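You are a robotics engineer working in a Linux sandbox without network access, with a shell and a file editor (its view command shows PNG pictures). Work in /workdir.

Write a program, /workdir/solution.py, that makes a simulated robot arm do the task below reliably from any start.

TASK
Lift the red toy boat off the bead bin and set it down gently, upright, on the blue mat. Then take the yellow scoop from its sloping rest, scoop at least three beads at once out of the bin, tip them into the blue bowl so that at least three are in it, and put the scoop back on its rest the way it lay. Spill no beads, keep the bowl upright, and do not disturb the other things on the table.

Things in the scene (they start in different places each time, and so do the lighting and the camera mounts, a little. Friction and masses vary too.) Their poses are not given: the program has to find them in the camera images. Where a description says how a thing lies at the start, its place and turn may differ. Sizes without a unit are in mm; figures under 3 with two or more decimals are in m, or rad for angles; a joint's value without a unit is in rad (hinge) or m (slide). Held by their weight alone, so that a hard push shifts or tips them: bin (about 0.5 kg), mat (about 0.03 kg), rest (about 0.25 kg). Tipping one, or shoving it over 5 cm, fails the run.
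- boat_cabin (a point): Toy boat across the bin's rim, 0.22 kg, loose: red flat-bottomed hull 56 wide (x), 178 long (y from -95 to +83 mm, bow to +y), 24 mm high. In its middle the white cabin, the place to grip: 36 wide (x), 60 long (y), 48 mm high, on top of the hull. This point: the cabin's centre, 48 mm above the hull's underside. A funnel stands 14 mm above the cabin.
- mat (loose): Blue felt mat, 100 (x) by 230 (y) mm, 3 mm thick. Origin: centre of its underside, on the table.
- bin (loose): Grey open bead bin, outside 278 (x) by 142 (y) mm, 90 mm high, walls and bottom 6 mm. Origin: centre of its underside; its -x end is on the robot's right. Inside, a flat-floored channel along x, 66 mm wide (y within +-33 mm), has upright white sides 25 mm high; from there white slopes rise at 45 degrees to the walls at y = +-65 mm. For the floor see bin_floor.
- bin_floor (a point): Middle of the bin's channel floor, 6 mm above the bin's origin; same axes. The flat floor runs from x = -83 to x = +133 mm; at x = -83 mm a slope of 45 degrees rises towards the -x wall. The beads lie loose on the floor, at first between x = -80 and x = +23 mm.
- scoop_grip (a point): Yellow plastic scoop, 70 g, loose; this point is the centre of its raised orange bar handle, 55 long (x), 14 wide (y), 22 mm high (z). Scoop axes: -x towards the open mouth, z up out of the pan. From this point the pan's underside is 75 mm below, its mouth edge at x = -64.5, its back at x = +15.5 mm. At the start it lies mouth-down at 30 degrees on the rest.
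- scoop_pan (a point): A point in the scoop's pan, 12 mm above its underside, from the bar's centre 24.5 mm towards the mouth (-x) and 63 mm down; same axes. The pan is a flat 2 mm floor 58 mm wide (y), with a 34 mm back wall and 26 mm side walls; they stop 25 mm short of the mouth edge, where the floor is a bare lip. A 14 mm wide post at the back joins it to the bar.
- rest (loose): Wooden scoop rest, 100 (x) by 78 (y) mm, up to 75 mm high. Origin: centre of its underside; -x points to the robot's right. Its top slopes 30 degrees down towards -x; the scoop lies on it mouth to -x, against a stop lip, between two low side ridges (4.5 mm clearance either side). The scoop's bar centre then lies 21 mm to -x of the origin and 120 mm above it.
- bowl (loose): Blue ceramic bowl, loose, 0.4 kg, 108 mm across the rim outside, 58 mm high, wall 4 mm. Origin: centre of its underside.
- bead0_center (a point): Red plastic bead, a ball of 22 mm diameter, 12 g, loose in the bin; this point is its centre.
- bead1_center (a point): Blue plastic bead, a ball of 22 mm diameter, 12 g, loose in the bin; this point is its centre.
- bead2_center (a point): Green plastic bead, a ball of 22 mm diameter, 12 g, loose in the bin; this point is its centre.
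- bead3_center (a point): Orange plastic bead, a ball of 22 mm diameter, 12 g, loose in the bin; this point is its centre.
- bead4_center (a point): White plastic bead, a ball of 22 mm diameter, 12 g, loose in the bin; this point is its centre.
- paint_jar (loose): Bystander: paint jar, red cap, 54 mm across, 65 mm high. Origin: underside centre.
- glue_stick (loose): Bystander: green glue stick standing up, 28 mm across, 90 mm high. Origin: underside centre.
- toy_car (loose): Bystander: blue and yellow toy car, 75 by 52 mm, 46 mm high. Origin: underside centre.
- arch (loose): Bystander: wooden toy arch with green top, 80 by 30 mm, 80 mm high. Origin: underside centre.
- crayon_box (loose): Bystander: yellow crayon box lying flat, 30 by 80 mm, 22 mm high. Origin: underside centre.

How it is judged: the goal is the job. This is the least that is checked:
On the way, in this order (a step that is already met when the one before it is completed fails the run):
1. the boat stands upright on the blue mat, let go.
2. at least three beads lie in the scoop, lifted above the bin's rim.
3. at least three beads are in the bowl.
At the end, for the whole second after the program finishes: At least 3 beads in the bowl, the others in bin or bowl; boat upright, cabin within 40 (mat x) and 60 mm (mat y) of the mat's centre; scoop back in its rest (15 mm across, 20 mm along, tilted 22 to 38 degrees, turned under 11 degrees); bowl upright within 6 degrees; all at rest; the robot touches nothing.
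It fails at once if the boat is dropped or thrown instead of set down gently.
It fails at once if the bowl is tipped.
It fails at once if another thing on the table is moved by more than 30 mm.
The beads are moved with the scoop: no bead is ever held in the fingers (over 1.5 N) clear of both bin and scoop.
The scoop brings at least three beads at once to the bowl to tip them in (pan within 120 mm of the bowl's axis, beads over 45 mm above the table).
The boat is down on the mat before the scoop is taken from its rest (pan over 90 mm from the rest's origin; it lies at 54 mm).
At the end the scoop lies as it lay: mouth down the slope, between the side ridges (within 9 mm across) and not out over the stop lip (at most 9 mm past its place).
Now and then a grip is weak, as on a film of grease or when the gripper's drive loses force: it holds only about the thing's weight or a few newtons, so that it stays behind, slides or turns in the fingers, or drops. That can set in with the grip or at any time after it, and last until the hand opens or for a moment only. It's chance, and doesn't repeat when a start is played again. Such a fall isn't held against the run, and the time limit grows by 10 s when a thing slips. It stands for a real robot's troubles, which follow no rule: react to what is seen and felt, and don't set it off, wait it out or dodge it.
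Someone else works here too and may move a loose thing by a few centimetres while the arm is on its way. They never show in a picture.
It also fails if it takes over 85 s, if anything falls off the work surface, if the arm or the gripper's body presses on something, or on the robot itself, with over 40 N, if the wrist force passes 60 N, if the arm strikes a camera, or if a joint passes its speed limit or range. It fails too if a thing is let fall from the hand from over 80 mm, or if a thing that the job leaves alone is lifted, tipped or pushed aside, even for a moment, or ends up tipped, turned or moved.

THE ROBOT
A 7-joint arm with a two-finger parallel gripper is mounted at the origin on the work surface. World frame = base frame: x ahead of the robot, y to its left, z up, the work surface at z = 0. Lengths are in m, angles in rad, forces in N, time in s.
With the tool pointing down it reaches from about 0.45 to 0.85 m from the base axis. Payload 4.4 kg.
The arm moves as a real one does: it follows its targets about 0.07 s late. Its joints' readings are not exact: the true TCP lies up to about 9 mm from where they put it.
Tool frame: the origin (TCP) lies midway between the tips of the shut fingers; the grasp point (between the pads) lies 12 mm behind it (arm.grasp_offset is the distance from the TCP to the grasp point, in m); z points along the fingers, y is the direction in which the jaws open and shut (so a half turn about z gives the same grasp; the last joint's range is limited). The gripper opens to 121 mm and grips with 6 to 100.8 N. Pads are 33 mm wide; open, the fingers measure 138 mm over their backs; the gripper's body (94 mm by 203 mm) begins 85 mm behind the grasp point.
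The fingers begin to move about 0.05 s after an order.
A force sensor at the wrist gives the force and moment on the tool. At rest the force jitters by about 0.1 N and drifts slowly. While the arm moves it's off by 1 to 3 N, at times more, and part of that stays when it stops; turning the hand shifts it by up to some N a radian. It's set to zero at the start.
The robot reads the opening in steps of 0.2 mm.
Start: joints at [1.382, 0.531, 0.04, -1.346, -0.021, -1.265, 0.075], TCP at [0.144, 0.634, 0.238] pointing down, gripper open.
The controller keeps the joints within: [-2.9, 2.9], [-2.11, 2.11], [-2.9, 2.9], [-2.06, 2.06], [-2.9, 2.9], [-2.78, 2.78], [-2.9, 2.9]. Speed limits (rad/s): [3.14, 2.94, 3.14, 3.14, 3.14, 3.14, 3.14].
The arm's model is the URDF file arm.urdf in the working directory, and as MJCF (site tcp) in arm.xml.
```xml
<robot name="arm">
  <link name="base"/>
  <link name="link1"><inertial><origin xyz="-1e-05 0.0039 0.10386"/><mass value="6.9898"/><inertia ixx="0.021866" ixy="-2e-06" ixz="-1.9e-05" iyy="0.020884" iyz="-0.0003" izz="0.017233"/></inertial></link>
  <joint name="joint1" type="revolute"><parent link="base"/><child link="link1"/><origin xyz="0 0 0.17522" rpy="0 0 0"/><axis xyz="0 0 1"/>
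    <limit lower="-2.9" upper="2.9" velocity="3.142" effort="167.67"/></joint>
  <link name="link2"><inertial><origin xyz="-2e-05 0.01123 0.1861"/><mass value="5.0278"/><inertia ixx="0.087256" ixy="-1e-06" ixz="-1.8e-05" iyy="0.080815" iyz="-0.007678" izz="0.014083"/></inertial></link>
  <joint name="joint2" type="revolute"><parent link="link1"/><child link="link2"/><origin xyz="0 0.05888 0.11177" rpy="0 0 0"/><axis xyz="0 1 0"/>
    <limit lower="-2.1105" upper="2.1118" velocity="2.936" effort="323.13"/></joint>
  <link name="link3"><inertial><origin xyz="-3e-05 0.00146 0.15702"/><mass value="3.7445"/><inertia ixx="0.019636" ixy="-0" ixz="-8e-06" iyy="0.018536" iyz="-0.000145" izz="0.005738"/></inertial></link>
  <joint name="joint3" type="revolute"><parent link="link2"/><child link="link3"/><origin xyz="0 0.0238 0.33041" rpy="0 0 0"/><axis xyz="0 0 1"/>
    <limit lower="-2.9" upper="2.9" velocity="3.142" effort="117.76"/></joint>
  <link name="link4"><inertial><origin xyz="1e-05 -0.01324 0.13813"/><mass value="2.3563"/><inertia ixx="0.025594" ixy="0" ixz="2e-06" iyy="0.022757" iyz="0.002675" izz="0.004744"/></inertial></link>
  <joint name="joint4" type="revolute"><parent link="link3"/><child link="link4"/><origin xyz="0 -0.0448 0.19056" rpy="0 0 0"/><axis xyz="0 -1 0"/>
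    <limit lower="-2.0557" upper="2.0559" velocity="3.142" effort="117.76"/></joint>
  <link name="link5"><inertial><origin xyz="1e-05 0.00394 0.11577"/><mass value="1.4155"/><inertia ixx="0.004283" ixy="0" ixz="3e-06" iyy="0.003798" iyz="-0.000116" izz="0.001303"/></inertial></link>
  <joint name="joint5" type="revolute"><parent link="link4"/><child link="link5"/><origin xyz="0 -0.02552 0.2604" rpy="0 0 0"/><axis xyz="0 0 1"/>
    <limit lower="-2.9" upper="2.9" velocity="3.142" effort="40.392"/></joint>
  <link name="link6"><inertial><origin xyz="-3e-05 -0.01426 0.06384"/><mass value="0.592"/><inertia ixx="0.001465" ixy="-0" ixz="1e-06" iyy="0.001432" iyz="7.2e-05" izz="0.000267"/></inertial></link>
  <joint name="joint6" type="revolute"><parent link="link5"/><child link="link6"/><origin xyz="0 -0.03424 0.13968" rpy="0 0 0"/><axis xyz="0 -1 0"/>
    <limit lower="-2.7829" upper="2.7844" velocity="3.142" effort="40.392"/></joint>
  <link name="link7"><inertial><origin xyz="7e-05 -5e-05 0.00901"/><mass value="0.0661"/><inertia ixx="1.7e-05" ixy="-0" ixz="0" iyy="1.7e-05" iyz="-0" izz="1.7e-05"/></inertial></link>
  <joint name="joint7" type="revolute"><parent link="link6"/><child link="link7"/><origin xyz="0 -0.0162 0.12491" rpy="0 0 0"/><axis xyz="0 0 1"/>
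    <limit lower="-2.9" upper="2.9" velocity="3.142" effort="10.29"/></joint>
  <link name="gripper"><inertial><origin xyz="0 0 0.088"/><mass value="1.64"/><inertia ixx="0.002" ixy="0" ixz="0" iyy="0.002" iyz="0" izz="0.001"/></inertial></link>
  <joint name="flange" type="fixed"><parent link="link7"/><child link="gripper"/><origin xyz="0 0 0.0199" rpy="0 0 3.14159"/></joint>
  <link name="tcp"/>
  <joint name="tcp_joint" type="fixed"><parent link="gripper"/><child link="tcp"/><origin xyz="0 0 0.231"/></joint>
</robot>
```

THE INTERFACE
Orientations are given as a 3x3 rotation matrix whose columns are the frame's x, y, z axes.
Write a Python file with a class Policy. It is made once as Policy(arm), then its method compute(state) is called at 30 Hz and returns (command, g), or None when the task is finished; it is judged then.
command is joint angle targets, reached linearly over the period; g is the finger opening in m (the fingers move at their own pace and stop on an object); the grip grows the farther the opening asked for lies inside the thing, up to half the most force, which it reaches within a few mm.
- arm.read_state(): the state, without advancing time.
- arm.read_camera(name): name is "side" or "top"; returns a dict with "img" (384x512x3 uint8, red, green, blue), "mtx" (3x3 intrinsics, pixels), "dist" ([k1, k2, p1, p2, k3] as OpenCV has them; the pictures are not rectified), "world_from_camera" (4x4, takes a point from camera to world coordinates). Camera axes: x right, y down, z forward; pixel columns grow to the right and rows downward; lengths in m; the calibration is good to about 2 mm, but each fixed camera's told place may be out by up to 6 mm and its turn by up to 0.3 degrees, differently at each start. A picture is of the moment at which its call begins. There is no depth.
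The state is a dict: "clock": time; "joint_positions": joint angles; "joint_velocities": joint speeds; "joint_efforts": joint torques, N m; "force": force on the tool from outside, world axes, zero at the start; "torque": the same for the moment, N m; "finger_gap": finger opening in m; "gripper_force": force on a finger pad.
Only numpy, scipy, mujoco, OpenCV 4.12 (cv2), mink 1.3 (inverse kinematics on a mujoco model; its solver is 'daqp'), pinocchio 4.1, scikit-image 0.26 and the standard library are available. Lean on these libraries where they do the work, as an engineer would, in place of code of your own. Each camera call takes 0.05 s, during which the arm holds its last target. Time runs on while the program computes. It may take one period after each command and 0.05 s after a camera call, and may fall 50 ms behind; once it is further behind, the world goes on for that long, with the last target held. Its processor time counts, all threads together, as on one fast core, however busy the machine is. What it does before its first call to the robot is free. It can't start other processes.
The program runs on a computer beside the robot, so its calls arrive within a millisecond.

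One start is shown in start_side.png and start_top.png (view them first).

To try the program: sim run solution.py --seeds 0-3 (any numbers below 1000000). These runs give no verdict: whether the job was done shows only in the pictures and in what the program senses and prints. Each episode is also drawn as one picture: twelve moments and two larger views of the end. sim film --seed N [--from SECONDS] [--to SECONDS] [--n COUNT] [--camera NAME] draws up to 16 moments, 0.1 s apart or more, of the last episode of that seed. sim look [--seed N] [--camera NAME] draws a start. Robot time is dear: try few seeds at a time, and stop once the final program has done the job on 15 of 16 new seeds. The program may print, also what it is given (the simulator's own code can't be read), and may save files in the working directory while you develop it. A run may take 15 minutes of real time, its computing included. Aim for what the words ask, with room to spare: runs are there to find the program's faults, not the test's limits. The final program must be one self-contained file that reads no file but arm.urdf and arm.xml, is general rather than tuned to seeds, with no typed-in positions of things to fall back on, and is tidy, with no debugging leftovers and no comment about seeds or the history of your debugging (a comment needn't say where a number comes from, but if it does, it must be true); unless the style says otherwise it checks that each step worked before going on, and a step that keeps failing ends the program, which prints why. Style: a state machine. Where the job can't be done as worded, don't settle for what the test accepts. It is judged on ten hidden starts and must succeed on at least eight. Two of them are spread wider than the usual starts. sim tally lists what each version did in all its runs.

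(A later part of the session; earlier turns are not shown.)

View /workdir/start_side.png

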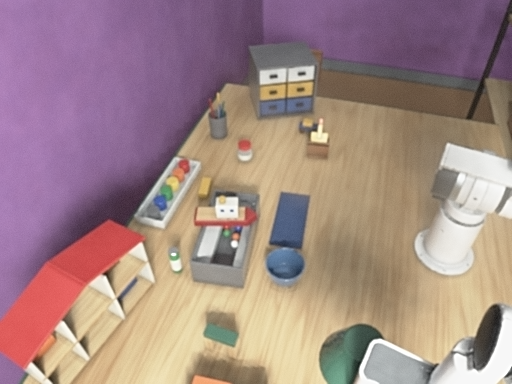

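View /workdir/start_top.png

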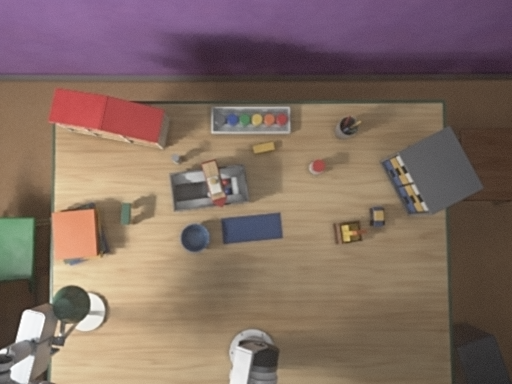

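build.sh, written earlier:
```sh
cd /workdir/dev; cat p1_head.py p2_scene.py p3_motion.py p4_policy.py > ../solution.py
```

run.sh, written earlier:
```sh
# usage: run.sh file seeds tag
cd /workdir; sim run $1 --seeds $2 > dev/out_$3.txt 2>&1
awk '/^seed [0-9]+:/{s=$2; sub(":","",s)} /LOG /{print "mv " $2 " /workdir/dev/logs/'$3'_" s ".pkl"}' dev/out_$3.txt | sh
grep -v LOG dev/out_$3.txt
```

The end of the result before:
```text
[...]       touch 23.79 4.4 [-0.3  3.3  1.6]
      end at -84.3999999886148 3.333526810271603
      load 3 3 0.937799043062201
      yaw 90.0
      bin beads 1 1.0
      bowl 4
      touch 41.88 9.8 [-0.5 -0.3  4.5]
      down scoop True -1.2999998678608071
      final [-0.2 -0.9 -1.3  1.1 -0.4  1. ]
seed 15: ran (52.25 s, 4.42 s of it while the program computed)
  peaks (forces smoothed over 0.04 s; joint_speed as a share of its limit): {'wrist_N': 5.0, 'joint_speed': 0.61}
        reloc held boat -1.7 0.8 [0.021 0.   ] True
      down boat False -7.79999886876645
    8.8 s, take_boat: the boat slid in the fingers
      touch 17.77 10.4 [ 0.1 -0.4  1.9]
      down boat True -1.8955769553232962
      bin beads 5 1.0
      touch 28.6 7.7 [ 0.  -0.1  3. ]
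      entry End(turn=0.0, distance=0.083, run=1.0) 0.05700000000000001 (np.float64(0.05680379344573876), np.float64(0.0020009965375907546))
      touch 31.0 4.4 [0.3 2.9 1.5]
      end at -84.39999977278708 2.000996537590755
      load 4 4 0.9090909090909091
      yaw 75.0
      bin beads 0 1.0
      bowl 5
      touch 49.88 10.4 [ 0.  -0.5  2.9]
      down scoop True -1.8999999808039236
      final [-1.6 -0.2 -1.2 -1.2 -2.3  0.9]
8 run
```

```bash
cd /workdir/dev; wc -l p*.py; cat p1_head.py p2_scene.py
```

```bash
cd /workdir/dev; cat p3_motion.py; cat rec.py lg.py run.sh build.sh
```

```bash
cd /workdir/dev; sed -n 1,330p p4_policy.py
```

```bash
cd /workdir/dev; sed -n '331,$p' p4_policy.py
```

```text
  127 p1_head.py
  476 p2_scene.py
   99 p3_motion.py
  556 p4_policy.py
   48 phys.py
   11 phys2.py
   14 probe.py
   40 probe2.py
 1371 total
"""Move the boat to the mat, scoop beads into the bowl, put the scoop back.

Scene   fits the outlines of simple solid models to both cameras' pictures. One
        Kalman filter holds the things' poses, the cameras' mounting errors and
        the joints' offsets; the gripper's white housing ties arm and cameras.
Motion  turns poses of the hand into smooth joint targets.
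Policy  is the state machine. Each state is a generator that yields one command
        a period, checks its own result and returns the state that comes next.

The hand frame has its origin between the pads, y along the jaws' travel and z
up the fingers. Lengths are in m, angles in rad.
"""
import itertools
from collections import Counter, deque, namedtuple

import cv2
import mink
import mujoco
import numpy as np
from numpy.linalg import inv, norm
from scipy.spatial.transform import Rotation

cv2.setNumThreads(1)

MM = 1e-3
DEG = np.pi / 180
PERIOD = 1 / 30
CAMERAS = ("top", "side")


# ---------------------------------------------------------------- geometry

def pose(x=0.0, y=0.0, z=0.0, yaw=0.0, pitch=0.0, roll=0.0):
    T = np.eye(4)
    T[:3, :3] = Rotation.from_euler("ZYX", [yaw, pitch, roll]).as_matrix()
    T[:3, 3] = x, y, z
    return T


def coordinates(T):
    """The inverse of pose()."""
    return np.r_[T[:3, 3], Rotation.from_matrix(T[:3, :3]).as_euler("ZYX")]


def apply(T, points):
    return np.asarray(points) @ T[:3, :3].T + T[:3, 3]


def shifted(T, x=0.0, y=0.0, z=0.0):
    """T moved along the world's axes."""
    return pose(x, y, z) @ T


def turned(T, limit, step):
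    """T turned about the vertical through its origin, in steps, by up to the limit."""
    count = round(limit / step)
    return [pose(*coordinates(T) + [0, 0, 0, i * step, 0, 0])
            for i in sorted(range(-count, count + 1), key=abs)]


def difference(A, B):
    """The distance and the angle between two poses."""
    return norm(A[:3, 3] - B[:3, 3]), Rotation.from_matrix(A[:3, :3].T @ B[:3, :3]).magnitude()


def wrap(angle, span=2 * np.pi):
    return (angle + span / 2) % span - span / 2


def ramp(value, zero, one):
    return np.clip((value - zero) / (one - zero), 0, 1)


def box(xs, ys, zs):
    return np.array(list(itertools.product(xs, ys, zs))) * MM


def prism(corners, zs):
    return np.array([(x, y, z) for x, y in corners for z in zs]) * MM


def ring(radius, z, count=24):
    turn = np.linspace(0, 2 * np.pi, count, endpoint=False)
    return np.c_[radius * np.cos(turn), radius * np.sin(turn), np.full(count, z)] * MM


def rounded_plate(half_x, half_y, radius, z):
    arc = [(half_x - radius * (1 - np.cos(a)), half_y - radius * (1 - np.sin(a)))
           for a in np.linspace(0, np.pi / 2, 4)]
    return prism([(sx * x, sy * y) for x, y in arc for sx in (-1, 1) for sy in (-1, 1)], (z,))


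BIN_FLOOR = 6 * MM
BIN_RIM = 90 * MM
BOWL_RIM = 58 * MM
MAT_TOP = 3 * MM
BEAD_RADIUS = 11 * MM
REST_SLOPE = 30 * DEG
SCOOP_ON_REST = pose(-21 * MM, 0, 120 * MM, pitch=-REST_SLOPE)

# Each thing is a list of convex parts, (tint, corners), in its own frame. The
# boat's origin is under its cabin, the scoop's is the centre of its bar. Sizes
# that the task does not give were read from pictures.
SHAPES = {
    "mat": [("blue", box((-50, 50), (-115, 115), (0, 3)))],
    "bowl": [("blue", np.r_[ring(54, 58), ring(49, 30), ring(35, 0)])],
    "bin": [("grey", box(*sides)) for sides in (
        ((-139, 139), (-71, -65), (0, 90)), ((-139, 139), (65, 71), (0, 90)),
        ((-139, -133), (-71, 71), (0, 90)), ((133, 139), (-71, 71), (0, 90)),
        ((-136, 136), (-68, 68), (0, 6)))],
    "boat": [("red", prism([(-28, -95), (28, -95), (28, 55), (0, 83), (-28, 55)], (0, 24))),
             ("white", box((-18, 18), (-30, 30), (24, 72)))],
    "rest": [("brown", corners) for corners in (
        box((-50, 50), (-39, 39), (0, 10)),
        np.r_[box((-30, 37), (-39, 39), (10,)), box((37,), (-39, 39), (59,)), box((-30,), (-39, 39), (21,))],
        apply(SCOOP_ON_REST, box((-72, 23), (-39, 39), (-81, -75))),
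        apply(SCOOP_ON_REST, box((-72, -66), (-39, 39), (-75, -64))),
        apply(SCOOP_ON_REST, box((-66, 12), (-39, -33.5), (-75, -68))),
        apply(SCOOP_ON_REST, box((-66, 12), (33.5, 39), (-75, -68))))],
    "scoop": [("orange", box((-27.5, 27.5), (-7, 7), (-11, 11))),
              ("yellow", box((13.5, 20.5), (-7, 7), (-71, -11))),
              ("yellow", box((13.5, 15.5), (-29, 29), (-75, -39))),
              ("yellow", box((-64.5, 15.5), (-29, 29), (-75, -73))),
              ("yellow", box((-39.5, 15.5), (-29, -27), (-75, -47))),
              ("yellow", box((-39.5, 15.5), (27, 29), (-75, -47)))],
    "housing": [("bright", np.r_[rounded_plate(27.7, 98.4, 12, 101), rounded_plate(30.5, 101.5, 12, 219.5)])],
}


# -------------------------------------------------------------- perception

def sample(image, pixels):
    """The image's values at pixels, an array of shape (m, n, 2)."""
    return cv2.remap(image, pixels.astype(np.float32), None, cv2.INTER_LINEAR,
                     borderMode=cv2.BORDER_REPLICATE)


class Picture:
    """One camera's picture, with colours taken relative to the table's wood,
    which cancels both the colour of the light and the shadows."""

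    COLOUR_BLUR = 1.9   # pixels

    def __init__(self, camera, shot, correction, wood=None):
        self.camera, self.shot = camera, shot
        self.correct(correction)
        image = shot["img"].astype(np.float32)
        if wood is None:
            table = np.mgrid[0.3:0.75:20j, -0.45:0.45:30j, 0:0:1j].reshape(3, -1).T
            wood = np.median(sample(image, self.project(table)[None])[0], axis=0)
        self.wood = wood
        # The cameras blur colour more than brightness. Ratios of colours need both blurred alike.
        luma = cv2.cvtColor(image, cv2.COLOR_RGB2GRAY)
        soft = image + (cv2.GaussianBlur(luma, (0, 0), self.COLOUR_BLUR) - luma)[..., None]
        r, g, b = cv2.split(np.maximum(cv2.GaussianBlur(soft, (0, 0), 0.7), 0) / wood + 0.03)
        self.light = cv2.GaussianBlur(luma, (0, 0), 0.5) / wood.mean()
        self.cool, self.red, self.yellow = np.log(b / r), np.log(r / g), np.log(g / b)
        brown = self.red - 0.2 * np.log(g)
        self.hue = {"blue": self.cool, "grey": self.cool, "white": self.cool, "bright": self.cool,
                    "red": self.red, "orange": self.red, "brown": brown, "yellow": self.yellow}
        grey = ramp(self.cool, 0.05, 0.3) * ramp(self.cool, 0.8, 0.55)
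        self.likeness = {
            "blue": ramp(self.cool, 0.15, 0.6), "grey": grey,
            "white": ramp(self.cool, 0.05, 0.25) * ramp(self.light, 0.5, 0.9),
            "red": ramp(self.red, -0.1, 0.25),
            "orange": ramp(self.red, 0.02, 0.15),
            "brown": ramp(brown - cv2.blur(np.clip(brown, -0.2, 0.3), (61, 61)), 0.0, 0.15),
            "yellow": ramp(self.yellow, 0.03, 0.25)}

    def correct(self, correction):
        """Apply a mounting error: shift, turn and relative focal length."""
        told = self.shot["world_from_camera"]
        self.centre = told[:3, 3] + correction[:3]
        self.axes = cv2.Rodrigues(correction[3:6])[0] @ told[:3, :3]
        self.matrix = self.shot["mtx"] @ np.diag([1 + correction[6], 1 + correction[6], 1])

    def project(self, points, slopes=False):
        """Pixels of world points and, if asked, their derivatives by those points."""
        pixels, jacobian = cv2.projectPoints((points - self.centre) @ self.axes, np.zeros(3),
                                             np.zeros(3), self.matrix, self.shot["dist"])
        if slopes:
            return pixels[:, 0], jacobian[:, 3:6].reshape(-1, 2, 3) @ self.axes.T
        return pixels[:, 0]

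    def edginess(self, edge, pixels):
        """How much each outline point's row of pixels looks like its edge: a step in
        brightness, which is sharp, plus a step in tint, which is sure."""
        across = edge.normals[:, None]
        along = across[..., ::-1] * [1.2, -1.2]
        inside, outside = (sum(sample(self.light, pixels + k * along + side * across) for k in (-1, 0, 1)) / 3
                           for side in (-0.6, 0.6))
        step = (inside - outside) / (0.015 * (1 + inside + outside))
        step[(edge.tints == "bright")[:, None] & (step < 0)] = 0
        tint = (lookup(self.hue, edge.tints, pixels - 1.5 * across)
                - lookup(self.hue, edge.tints, pixels + 1.5 * across))
        return np.log1p(step ** 2) / 2 + np.tanh(tint / 0.15) * edge.outer[:, None]

    def unproject(self, pixels, height):
        flat = cv2.undistortPoints(np.reshape(pixels, (-1, 1, 2)).astype(float), self.matrix,
                                   self.shot["dist"])[:, 0]
        rays = np.c_[flat, np.ones(len(flat))] @ self.axes.T
        return self.centre + rays * (height - self.centre[2]) / rays[:, 2:]


Outline = namedtuple("Outline", "points pixels slopes normals tints outer")
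Sighting = namedtuple("Sighting", "name errors weights jacobian")


def grid(radius, step):
    line = np.arange(-round(radius / step), round(radius / step) + 1) * step
    return np.array(list(itertools.product(line, line)))


def lookup(images, tints, pixels):
    """Sample each outline point's row of pixels in the image for its tint."""
    values = np.empty(pixels.shape[:2], np.float32)
    for tint in set(tints):
        values[tints == tint] = sample(images[tint], pixels[tints == tint])
    return values


def lattice(xs, ys, z):
    return box(np.arange(*xs, 3), np.arange(*ys, 3), (z,))


# Where a bead's centre can be in each thing, and points that show the thing's own colour.
BEAD_PLACES = {"bin": lattice((-78, 124), (-21, 22), 17),
               "scoop": lattice((-52, 3), (-15, 16), -62),
               "bowl": np.vstack([ring(radius, 16) for radius in range(3, 31, 3)])}
BEAD_BACKDROP = {"bin": BEAD_PLACES["bin"], "scoop": lattice((-56, -49), (-15, 16), -73),
                 "bowl": ring(43, 40)}


class Scene:
    """The estimate of where everything is, and of the cameras' and joints' errors."""

    CAMERA_SPREAD = [3.5 * MM] * 3 + [0.15 * DEG] * 3 + [0.002]
    JOINT_SPREAD = [0.003] * 7
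    STANDING = (0.03, 0.03, 0.5 * MM, 0.3, 0.003, 0.003)
    ASKEW = (5 * MM, 5 * MM, 4 * MM, 5 * DEG, 5 * DEG, 5 * DEG)
    NUDGED = (1.5 * MM, 1.5 * MM, 0, 0.5 * DEG, 0, 0)
    SEATED = (1.5 * MM, 1.5 * MM, 0.5 * MM, 1 * DEG, 0.003, 0.003)
    GRIPPED = (1.5 * MM, 0.3 * MM, 1.5 * MM, 0.3 * DEG, 0.5 * DEG, 0.5 * DEG)
    EDGE_NOISE = 0.6                  # pixels, for one point of an outline
    FOUND = 0.25                      # the least score of a thing that has been found
    CHANCE_EDGINESS = 1.0
    OUTLINE_BIAS = (0.2, 0.2, 0.5)    # pixels: a whole outline's shift and swelling
    FINE_DETAIL = ("scoop", "rest")      # things whose parts show against each other
    JOINTS = slice(14, 21)

    def __init__(self, grasp_offset):
        self.tcp_from_hand = pose(z=-grasp_offset, roll=np.pi)
        self.slot = {name: slice(21 + 6 * i, 27 + 6 * i) for i, name in enumerate(SHAPES)}
        spread = np.r_[self.CAMERA_SPREAD * 2, self.JOINT_SPREAD, np.full(6 * len(SHAPES), 1e-4)]
        self.mean, self.cov = np.zeros(len(spread)), np.diag(spread ** 2)
        self.known, self.held = {"housing"}, {"housing"}
        self.wood = [None] * len(CAMERAS)
        self.pictures, self.joints, self.gap, self.hand = [], None, None, None
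        self.build_model()

    def build_model(self):
        """A MuJoCo model of arm and things, for finding out what hides what."""
        spec = mujoco.MjSpec.from_file("arm.xml")
        links = [spec.body(f"link{i}") for i in range(1, 8)] + [spec.body("gripper")]
        for link, child, radius in zip(links, links[1:], (0.09, 0.11, 0.1, 0.07, 0.06, 0.06, 0.035)):
            link.add_geom(type=mujoco.mjtGeom.mjGEOM_CAPSULE, size=[radius, 0, 0],
                          fromto=np.r_[0, 0, 0, child.pos * (0.7 if child is links[-2] else 1)])
        links[5].add_geom(type=mujoco.mjtGeom.mjGEOM_CAPSULE, size=[0.055, 0, 0],
                          fromto=[0, -0.05, 0, 0, 0.06, 0])
        links[7].add_geom(type=mujoco.mjtGeom.mjGEOM_BOX, pos=[-0.05, 0, 0.12], size=[0.022, 0.016, 0.022])
        for name, parts in SHAPES.items():
            body = spec.worldbody.add_body(name=name, mocap=True)
            for i, (_, corners) in enumerate(parts):
                spec.add_mesh(name=f"{name}{i}", uservert=corners.ravel())
                body.add_geom(name=f"{name}{i}", type=mujoco.mjtGeom.mjGEOM_MESH, meshname=f"{name}{i}")
        for _ in range(2):
            spec.worldbody.add_body(mocap=True).add_geom(type=mujoco.mjtGeom.mjGEOM_BOX,
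                                                         size=[0.017, 0.004, 0.052])
        self.model = spec.compile()
        self.data = mujoco.MjData(self.model)
        self.alike = {(name, tint): [self.model.geom(f"{name}{i}").id
                                     for i, part in enumerate(parts) if part[0] == tint]
                      for name, parts in SHAPES.items() for tint, _ in parts}

    # ---- the estimate

    @property
    def joint_offsets(self):
        return self.mean[self.JOINTS]

    def relative(self, name):
        """A thing's pose in the hand if it is held, or else in the world."""
        return pose(*self.mean[self.slot[name]])

    def __getitem__(self, name):
        return self.hand @ self.relative(name) if name in self.held else self.relative(name)

    def place(self, name, T, spread=STANDING, held=False):
        """Forget what was known of a thing's pose and start again from T."""
        slot = self.slot[name]
        self.mean[slot] = coordinates(T)
        self.cov[slot, :] = self.cov[:, slot] = 0
        self.loosen(name, spread)
        self.known.add(name)
        (self.held.add if held else self.held.discard)(name)

    def forget(self, name):
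        self.known.discard(name)
        self.held.discard(name)

    def loosen(self, name, spread):
        self.cov[self.slot[name], self.slot[name]] += np.diag(np.square(spread))

    def seat_scoop(self):
        """Take the scoop to lie on the rest, so that seeing either locates both."""
        scoop, rest = self.slot["scoop"], self.slot["rest"]
        T = self["rest"] @ SCOOP_ON_REST
        self.place("scoop", T, np.zeros(6))
        link = np.eye(len(self.mean))
        link[scoop, rest] = np.diag([1, 1, 1, 1, 0, 0])
        link[scoop, rest][:2, 3] = np.cross([0, 0, 1], T[:3, 3] - self["rest"][:3, 3])[:2]
        self.cov = link @ self.cov @ link.T
        self.loosen("scoop", self.SEATED)

    def observe(self, shots, state):
        self.joints, self.gap = state["joint_positions"], state["finger_gap"]
        self.pictures = [Picture(i, shot, self.mean[7 * i:7 * i + 7], self.wood[i])
                         for i, shot in enumerate(shots)]
        self.wood = [picture.wood for picture in self.pictures]
< truncated lines 339-351 >
...(-1, 1)]
        for i, T in enumerate(things + fingers):
            self.data.mocap_pos[i] = T[:3, 3]
            mujoco.mju_mat2Quat(self.data.mocap_quat[i], T[:3, :3].ravel())
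        mujoco.mj_kinematics(self.model, self.data)

    # ---- what the cameras should see

    def cast(self, picture, points):
        """The geom first met towards each point, and how far in front of it that is."""
        rays = points - picture.centre
        ranges = norm(rays, axis=1)
        geoms, hits = np.empty(len(rays), np.int32), np.empty(len(rays))
        mujoco.mj_multiRay(self.model, self.data, picture.centre, (rays / ranges[:, None]).ravel(),
                           None, True, -1, geoms, hits, None, len(rays), 10.0)
        return geoms, np.where(geoms < 0, -np.inf, ranges - hits)

    def outline(self, name, picture, spacing=1.5):
        """Points along the visible outlines of a thing's parts, spacing pixels apart."""
        T, points, normals, tints = self[name], [], [], []
        for tint, corners in SHAPES[name]:
            corners = apply(T, corners)
            pixels = picture.project(corners)
            first = cv2.convexHull(pixels.astype(np.float32), returnPoints=False)[:, 0]
            second = np.roll(first, -1)
            sides = pixels[second] - pixels[first]
            lengths = norm(sides, axis=1) + 1e-9
            ends = np.cumsum(lengths)
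            along = np.arange(spacing / 2, ends[-1], spacing)
            side = np.searchsorted(ends, along)
            share = ((ends[side] - along) / lengths[side])[:, None]
            points.append(corners[first[side]] * share + corners[second[side]] * (1 - share))
            normals.append(sides[side, ::-1] * [1, -1] / lengths[side, None])
            tints += [tint] * len(side)
        points, normals, tints = np.vstack(points), np.vstack(normals), np.array(tints)
        pixels, slopes = picture.project(points, slopes=True)
        depth = (points - picture.centre) @ picture.axes[:, 2:]
        outward = normals @ picture.axes[:, :2].T * depth / picture.matrix[0, 0]
        keep = np.all((pixels > 4) & (pixels < np.array(picture.light.shape[::-1]) - 5), axis=1)
        keep &= self.cast(picture, points + 0.05 * outward)[1] < 1.5 * MM
        beyond, in_front = self.cast(picture, points + 2 * outward)
        outer = np.ones(len(points), bool)
        for tint in set(tints):
            outer &= (tints != tint) | ~np.isin(beyond, self.alike[name, tint])
        keep &= (in_front < 15 * MM) & (outer | (name in self.FINE_DETAIL))
        return Outline(*(a[keep] for a in (points, pixels, slopes, normals, tints, outer)))

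    # ---- coarse search

    def search(self, name, guesses, radius, step, cameras=(0, 1), sharp=False, stiffness=0.0):
        """Slide each guess over the horizontal or, for a held thing, along the pads, and
        return the best (score, pose). The score is the outline's mean contrast in tint, 1 at
        best; with sharp, it is how much more edge the outline lies on than it would by chance.
        Sliding costs the stiffness for each metre."""
        saved, best = self.mean[self.slot[name]].copy(), (-np.inf, guesses[0])
        shifts = np.insert(grid(radius, step), 1 if name in self.held else 2, 0, axis=1)
        world_shifts = shifts @ self.hand[:3, :3].T if name in self.held else shifts
        inset = 1.5 if name in ("boat", "scoop") else 2.5
        for guess in guesses:
            self.mean[self.slot[name]] = coordinates(guess)
            self.arrange()
            total, count = np.zeros(len(shifts)), 10
            for picture in (self.pictures[i] for i in cameras):
                edge = self.outline(name, picture, spacing=2.5)
                if not sharp:
                    edge = Outline(*(a[edge.outer] for a in edge))
                if not len(edge.points):
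                    continue
                pixels = edge.pixels[:, None] + world_shifts @ edge.slopes.transpose(0, 2, 1)
                if sharp:
                    total += (picture.edginess(edge, pixels) - self.CHANCE_EDGINESS).sum(0)
                else:
                    across = edge.normals[:, None]
                    total += (lookup(picture.likeness, edge.tints, pixels - inset * across)
                              - lookup(picture.likeness, edge.tints, pixels + 2.5 * across)).sum(0)
                    count += len(edge.points)
            scores = total / count - stiffness * norm(shifts, axis=1)
            if scores.max() > best[0]:
                best = scores.max(), shifted(guess, *shifts[scores.argmax()])
        self.mean[self.slot[name]] = saved
        self.arrange()
        return best

    def blobs(self, tint, size, height, count):
        """The places within reach where the top camera sees the most of a tint."""
        top = self.pictures[0]
        blur = size / 3 * top.matrix[0, 0] / top.centre[2]
        level = cv2.GaussianBlur(top.likeness[tint], (0, 0), blur)
        rows, columns = np.nonzero((level >= cv2.dilate(level, np.ones((7, 7)))) & (level > 0.1))
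        if not len(rows):
            return []
        places = top.unproject(np.c_[columns, rows], height)[np.argsort(-level[rows, columns])]
        return [p for p in places if p[0] > 0.15 and 0.3 < np.hypot(p[0], p[1]) < 0.85][:count]

    def discover(self, name, guesses, radius, cameras=(0, 1)):
        """Look for a thing near rough guesses. Returns its score if it is found."""
        if not guesses:
            return 0.0
        self.place(name, guesses[0])
        _, rough = self.search(name, guesses, radius, 6 * MM, cameras)
        score, found = self.search(name, turned(rough, 4 * DEG, 4 * DEG), 6 * MM, 2 * MM, cameras)
        self.place(name, found)
        self.arrange()
        return score

    def relocate(self, name):
        """Search round a standing thing's last place. Returns whether it has moved."""
        last = self[name]

        def merit(guesses, radius):
            edges, best = self.search(name, guesses, radius, 2 * MM, sharp=True)
            tint, _ = self.search(name, [best], 2 * MM, 2 * MM)
            return edges + 12 * tint, tint, best

        turn = 0 if name == "bowl" else 1
        stay, _, _ = merit([last], 2 * MM)
        _, rough = self.search(name, turned(last, turn * 18 * DEG, 6 * DEG), 66 * MM, 6 * MM)
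        guesses = [pose(*rough[:3, 3], *coordinates(last)[3:]), *turned(rough, turn * 9 * DEG, 3 * DEG)]
        move, tint, found = merit(guesses, 16 * MM if name == "rest" else 8 * MM)
        distance, angle = difference(last, found)
        faint = name == "rest"   # wood on wood: it takes more to believe that it has moved
        moved = (tint > 0.15 and move > stay + max(1.5, 0.1 * move) + 1.5 * faint
                 and (distance > (8 if faint else 4) * MM or angle > 4 * DEG and not faint))
        print('    reloc', name, round(tint, 2), round(stay, 1), round(move, 1), np.round(difference(last, found), 3), moved)  #DBG
        if moved:
            self.place(name, found)
        elif not faint:
            self.loosen(name, self.NUDGED)
        return moved

    def relocate_held(self, name):
        """Search for a held thing that may have slid or turned between the pads."""
        last = self.relative(name)
        stay, _ = self.search(name, [last], 2 * MM, 2 * MM, sharp=True)
        turns = [pose(pitch=turn) @ last for turn in np.arange(-60, 61, 5) * DEG]
        move, found = self.search(name, turns, 21 * MM, 3 * MM, sharp=True, stiffness=0.12 / MM)
        shifted_in_hand = move > stay + max(1.8, 0.15 * move)
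        print('    reloc held', name, round(stay, 1), round(move, 1), np.round(difference(last, found), 3), shifted_in_hand)  #DBG
        slack = np.array([1 * MM, 0.1 * MM, 1 * MM, 0.1 * DEG, 0.1 * DEG, 0.1 * DEG])
        slack[4 if name == "scoop" else 5] = 1 * DEG   # the turn about the jaws' axis
        if shifted_in_hand:
            self.place(name, found, 4 * slack, held=True)
        else:
            self.loosen(name, 0.5 * slack)

    def recover(self, name, guesses, radius):
        """Find a thing that has fallen and may lie askew. Returns its score."""
        if not self.discover(name, guesses, radius):
            return 0.0
        score, found = self.search(name, [self[name]], 4 * MM, 2 * MM, sharp=True)
        for size in (2, 2, 2, 1, 1, 1, 0.5, 0.5):
            steps = size * np.diag([0, 0, 4 * MM, 5 * DEG, 6 * DEG, 6 * DEG])[2:]
            tries = [pose(*coordinates(found) + step) for step in np.r_[steps, -steps]]
            score, found = max((score, found), self.search(name, tries, 10 * MM, 2.5 * MM, sharp=True),
                               key=lambda result: result[0])
        self.place(name, found, self.ASKEW)
        self.fit([name], (2, 0, 0))
        print('    recover', name, score, (coordinates(self[name]) * [1e3, 1e3, 1e3, 57.3, 57.3, 57.3]).round(1))  #DBG
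        return self.search(name, [self[name]], 2 * MM, 2 * MM)[0]

    # ---- beads and clutter

    def beads(self, name):
        """The centres of the beads that the top camera sees in a thing, in its frame,
        and the share of the places for beads that it can see."""
        top = self.pictures[0]
        places = BEAD_PLACES[name]
        points = apply(self[name], places)
        geoms, in_front = self.cast(top, points)
        clear = (in_front < 0) | np.isin(geoms, self.alike["bowl", "blue"])
        if not clear.any():
            return [], 0.0
        places, pixels = places[clear], top.project(points[clear])[:, None]
        colour = np.c_[sample(top.red, pixels), sample(top.yellow, pixels)]
        backdrop = top.project(apply(self[name], BEAD_BACKDROP[name]))[:, None]
        colour -= np.median(np.c_[sample(top.red, backdrop), sample(top.yellow, backdrop)], axis=0)
        around = np.sort(sample(top.light, pixels + ring(4.5, 0, 12)[:, :2] / MM), axis=1)[:, 5]
        middle = np.median(sample(top.light, pixels + grid(1.3, 1.3)), axis=1)
        shine = np.log(middle / around)
        if name == "scoop":   # no bead is yellower than the pan, which shines between them
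            colour[:, 1], shine = np.minimum(colour[:, 1], 0), 0 * shine
        found, free = [], np.ones(len(places), bool)
        while len(found) < 5:
            evidence = np.maximum(norm(colour, axis=1) / 0.15, shine / 0.35) * free
            best = evidence.argmax()
            print('      bead', name, (places[best] / MM).round(), colour[best].round(2), shine[best].round(2))  #DBG
            if evidence[best] < 1:
                break
            found.append(places[best])
            distance = norm(places - places[best], axis=1)
            colour = colour - np.outer(np.exp(-(distance / (15 * MM)) ** 2), colour[best])
            free &= distance > 1.6 * BEAD_RADIUS
        return found, clear.mean()

    # ---- fine fit

    def sight(self, name, picture, play):
        """Measure the image edge at each outline point, first letting the whole
        outline slide by up to play pixels."""
        edge = self.outline(name, picture)
        if len(edge.points) < 8:
            return None
        slides = grid(play, 1.0)
        fit = picture.edginess(edge, edge.pixels[:, None] + slides).mean(0)
        slide = slides[np.argmax(fit - 0.004 * np.sum(slides ** 2, axis=1))]
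        offsets = np.arange(-2.5, 2.6, 0.5)
        profile = picture.edginess(edge, (edge.pixels + slide)[:, None] + offsets[:, None] * edge.normals[:, None])
        crest = (profile[:, 1:-1] >= profile[:, :-2]) & (profile[:, 1:-1] >= profile[:, 2:])
        peak = 1 + np.argmax(crest * profile[:, 1:-1] * np.exp(-offsets[1:-1] ** 2 / 4), axis=1)
        before, top, after = (profile[np.arange(len(peak)), peak + k] for k in (-1, 0, 1))
        bend = np.minimum(before - 2 * top + after, -1e-6)
        errors = edge.normals @ slide + offsets[peak] + 0.25 * np.clip((before - after) / bend, -2, 2)
        weights = ramp(top, 0.4, 2.0) * (top >= np.maximum(before, after))
        return Sighting(name, errors, weights, self.jacobian(name, picture, edge))

    def jacobian(self, name, picture, edge):
        """How the outline moves outwards with the estimate, and with its own bias."""
        push = np.einsum("ni,nij->nj", edge.normals, edge.slopes)

        def turn(origin, axis):
            return np.cross(edge.points - origin, push) @ axis

        J = np.zeros((len(push), len(self.mean)))
        zoom = np.sum(edge.normals * (edge.pixels - picture.matrix[:2, 2]), axis=1)
        J[:, 7 * picture.camera:7 * picture.camera + 7] = np.c_[-push, -turn(picture.centre, np.eye(3)), zoom]
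        parent, T = self.hand[:3, :3] if name in self.held else np.eye(3), self[name]
        yaw = self.mean[self.slot[name]][3]
        axes = np.c_[parent[:, 2], parent @ [-np.sin(yaw), np.cos(yaw), 0], T[:3, 0]]
        J[:, self.slot[name]] = np.c_[push @ parent, turn(T[:3, 3], axes)]
        if name in self.held:
            J[:, self.JOINTS] = np.transpose([turn(*joint) for joint in zip(self.data.xanchor, self.data.xaxis)])
        return np.c_[J, edge.normals, np.ones(len(push))]

    def fit(self, names, plays=(2, 0)):
        """Update the estimate from the outlines of the named things. Returns for each
        the share of its visible outline that lies on an edge in the pictures."""
        prior, information, size = self.mean.copy(), inv(self.cov), len(self.mean)
        bias_information = np.diag(np.power(self.OUTLINE_BIAS, -2))
        for play in plays:
            self.arrange()
            sightings = [s for name in names for picture in self.pictures
                         if (s := self.sight(name, picture, play))]
            misfits = [np.zeros(len(s.errors)) for s in sightings]
            for tolerance in (2.0, 1.0, 0.7, 0.6):
                H, b, biases = information.copy(), information @ (prior - self.mean), []
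                for s, misfit in zip(sightings, misfits):
                    weighted = s.jacobian.T * s.weights / (1 + (misfit / tolerance) ** 2) / self.EDGE_NOISE ** 2
                    system = weighted @ np.c_[s.jacobian[:, :size], s.errors, s.jacobian[:, size:]]
                    bias = np.linalg.solve(system[size:, -3:] + bias_information, system[size:, :-3])
                    reduced = system[:size, :-3] - system[:size, -3:] @ bias
                    H, b = H + reduced[:, :-1], b + reduced[:, -1]
                    biases.append(bias)
                step = np.linalg.solve(H, b)
                misfits = [s.errors - s.jacobian @ np.r_[step, bias @ np.r_[-step, 1]]
                           for s, bias in zip(sightings, biases)]
            self.mean += step
        self.cov = inv(H)
        self.arrange()
        matched = {name: [] for name in names}
        for s, misfit in zip(sightings, misfits):
            matched[s.name].extend((s.weights > 0.1) & (np.abs(misfit) < 1))
        return {name: np.sum(hits) / (len(hits) + 5) for name, hits in matched.items()}
```

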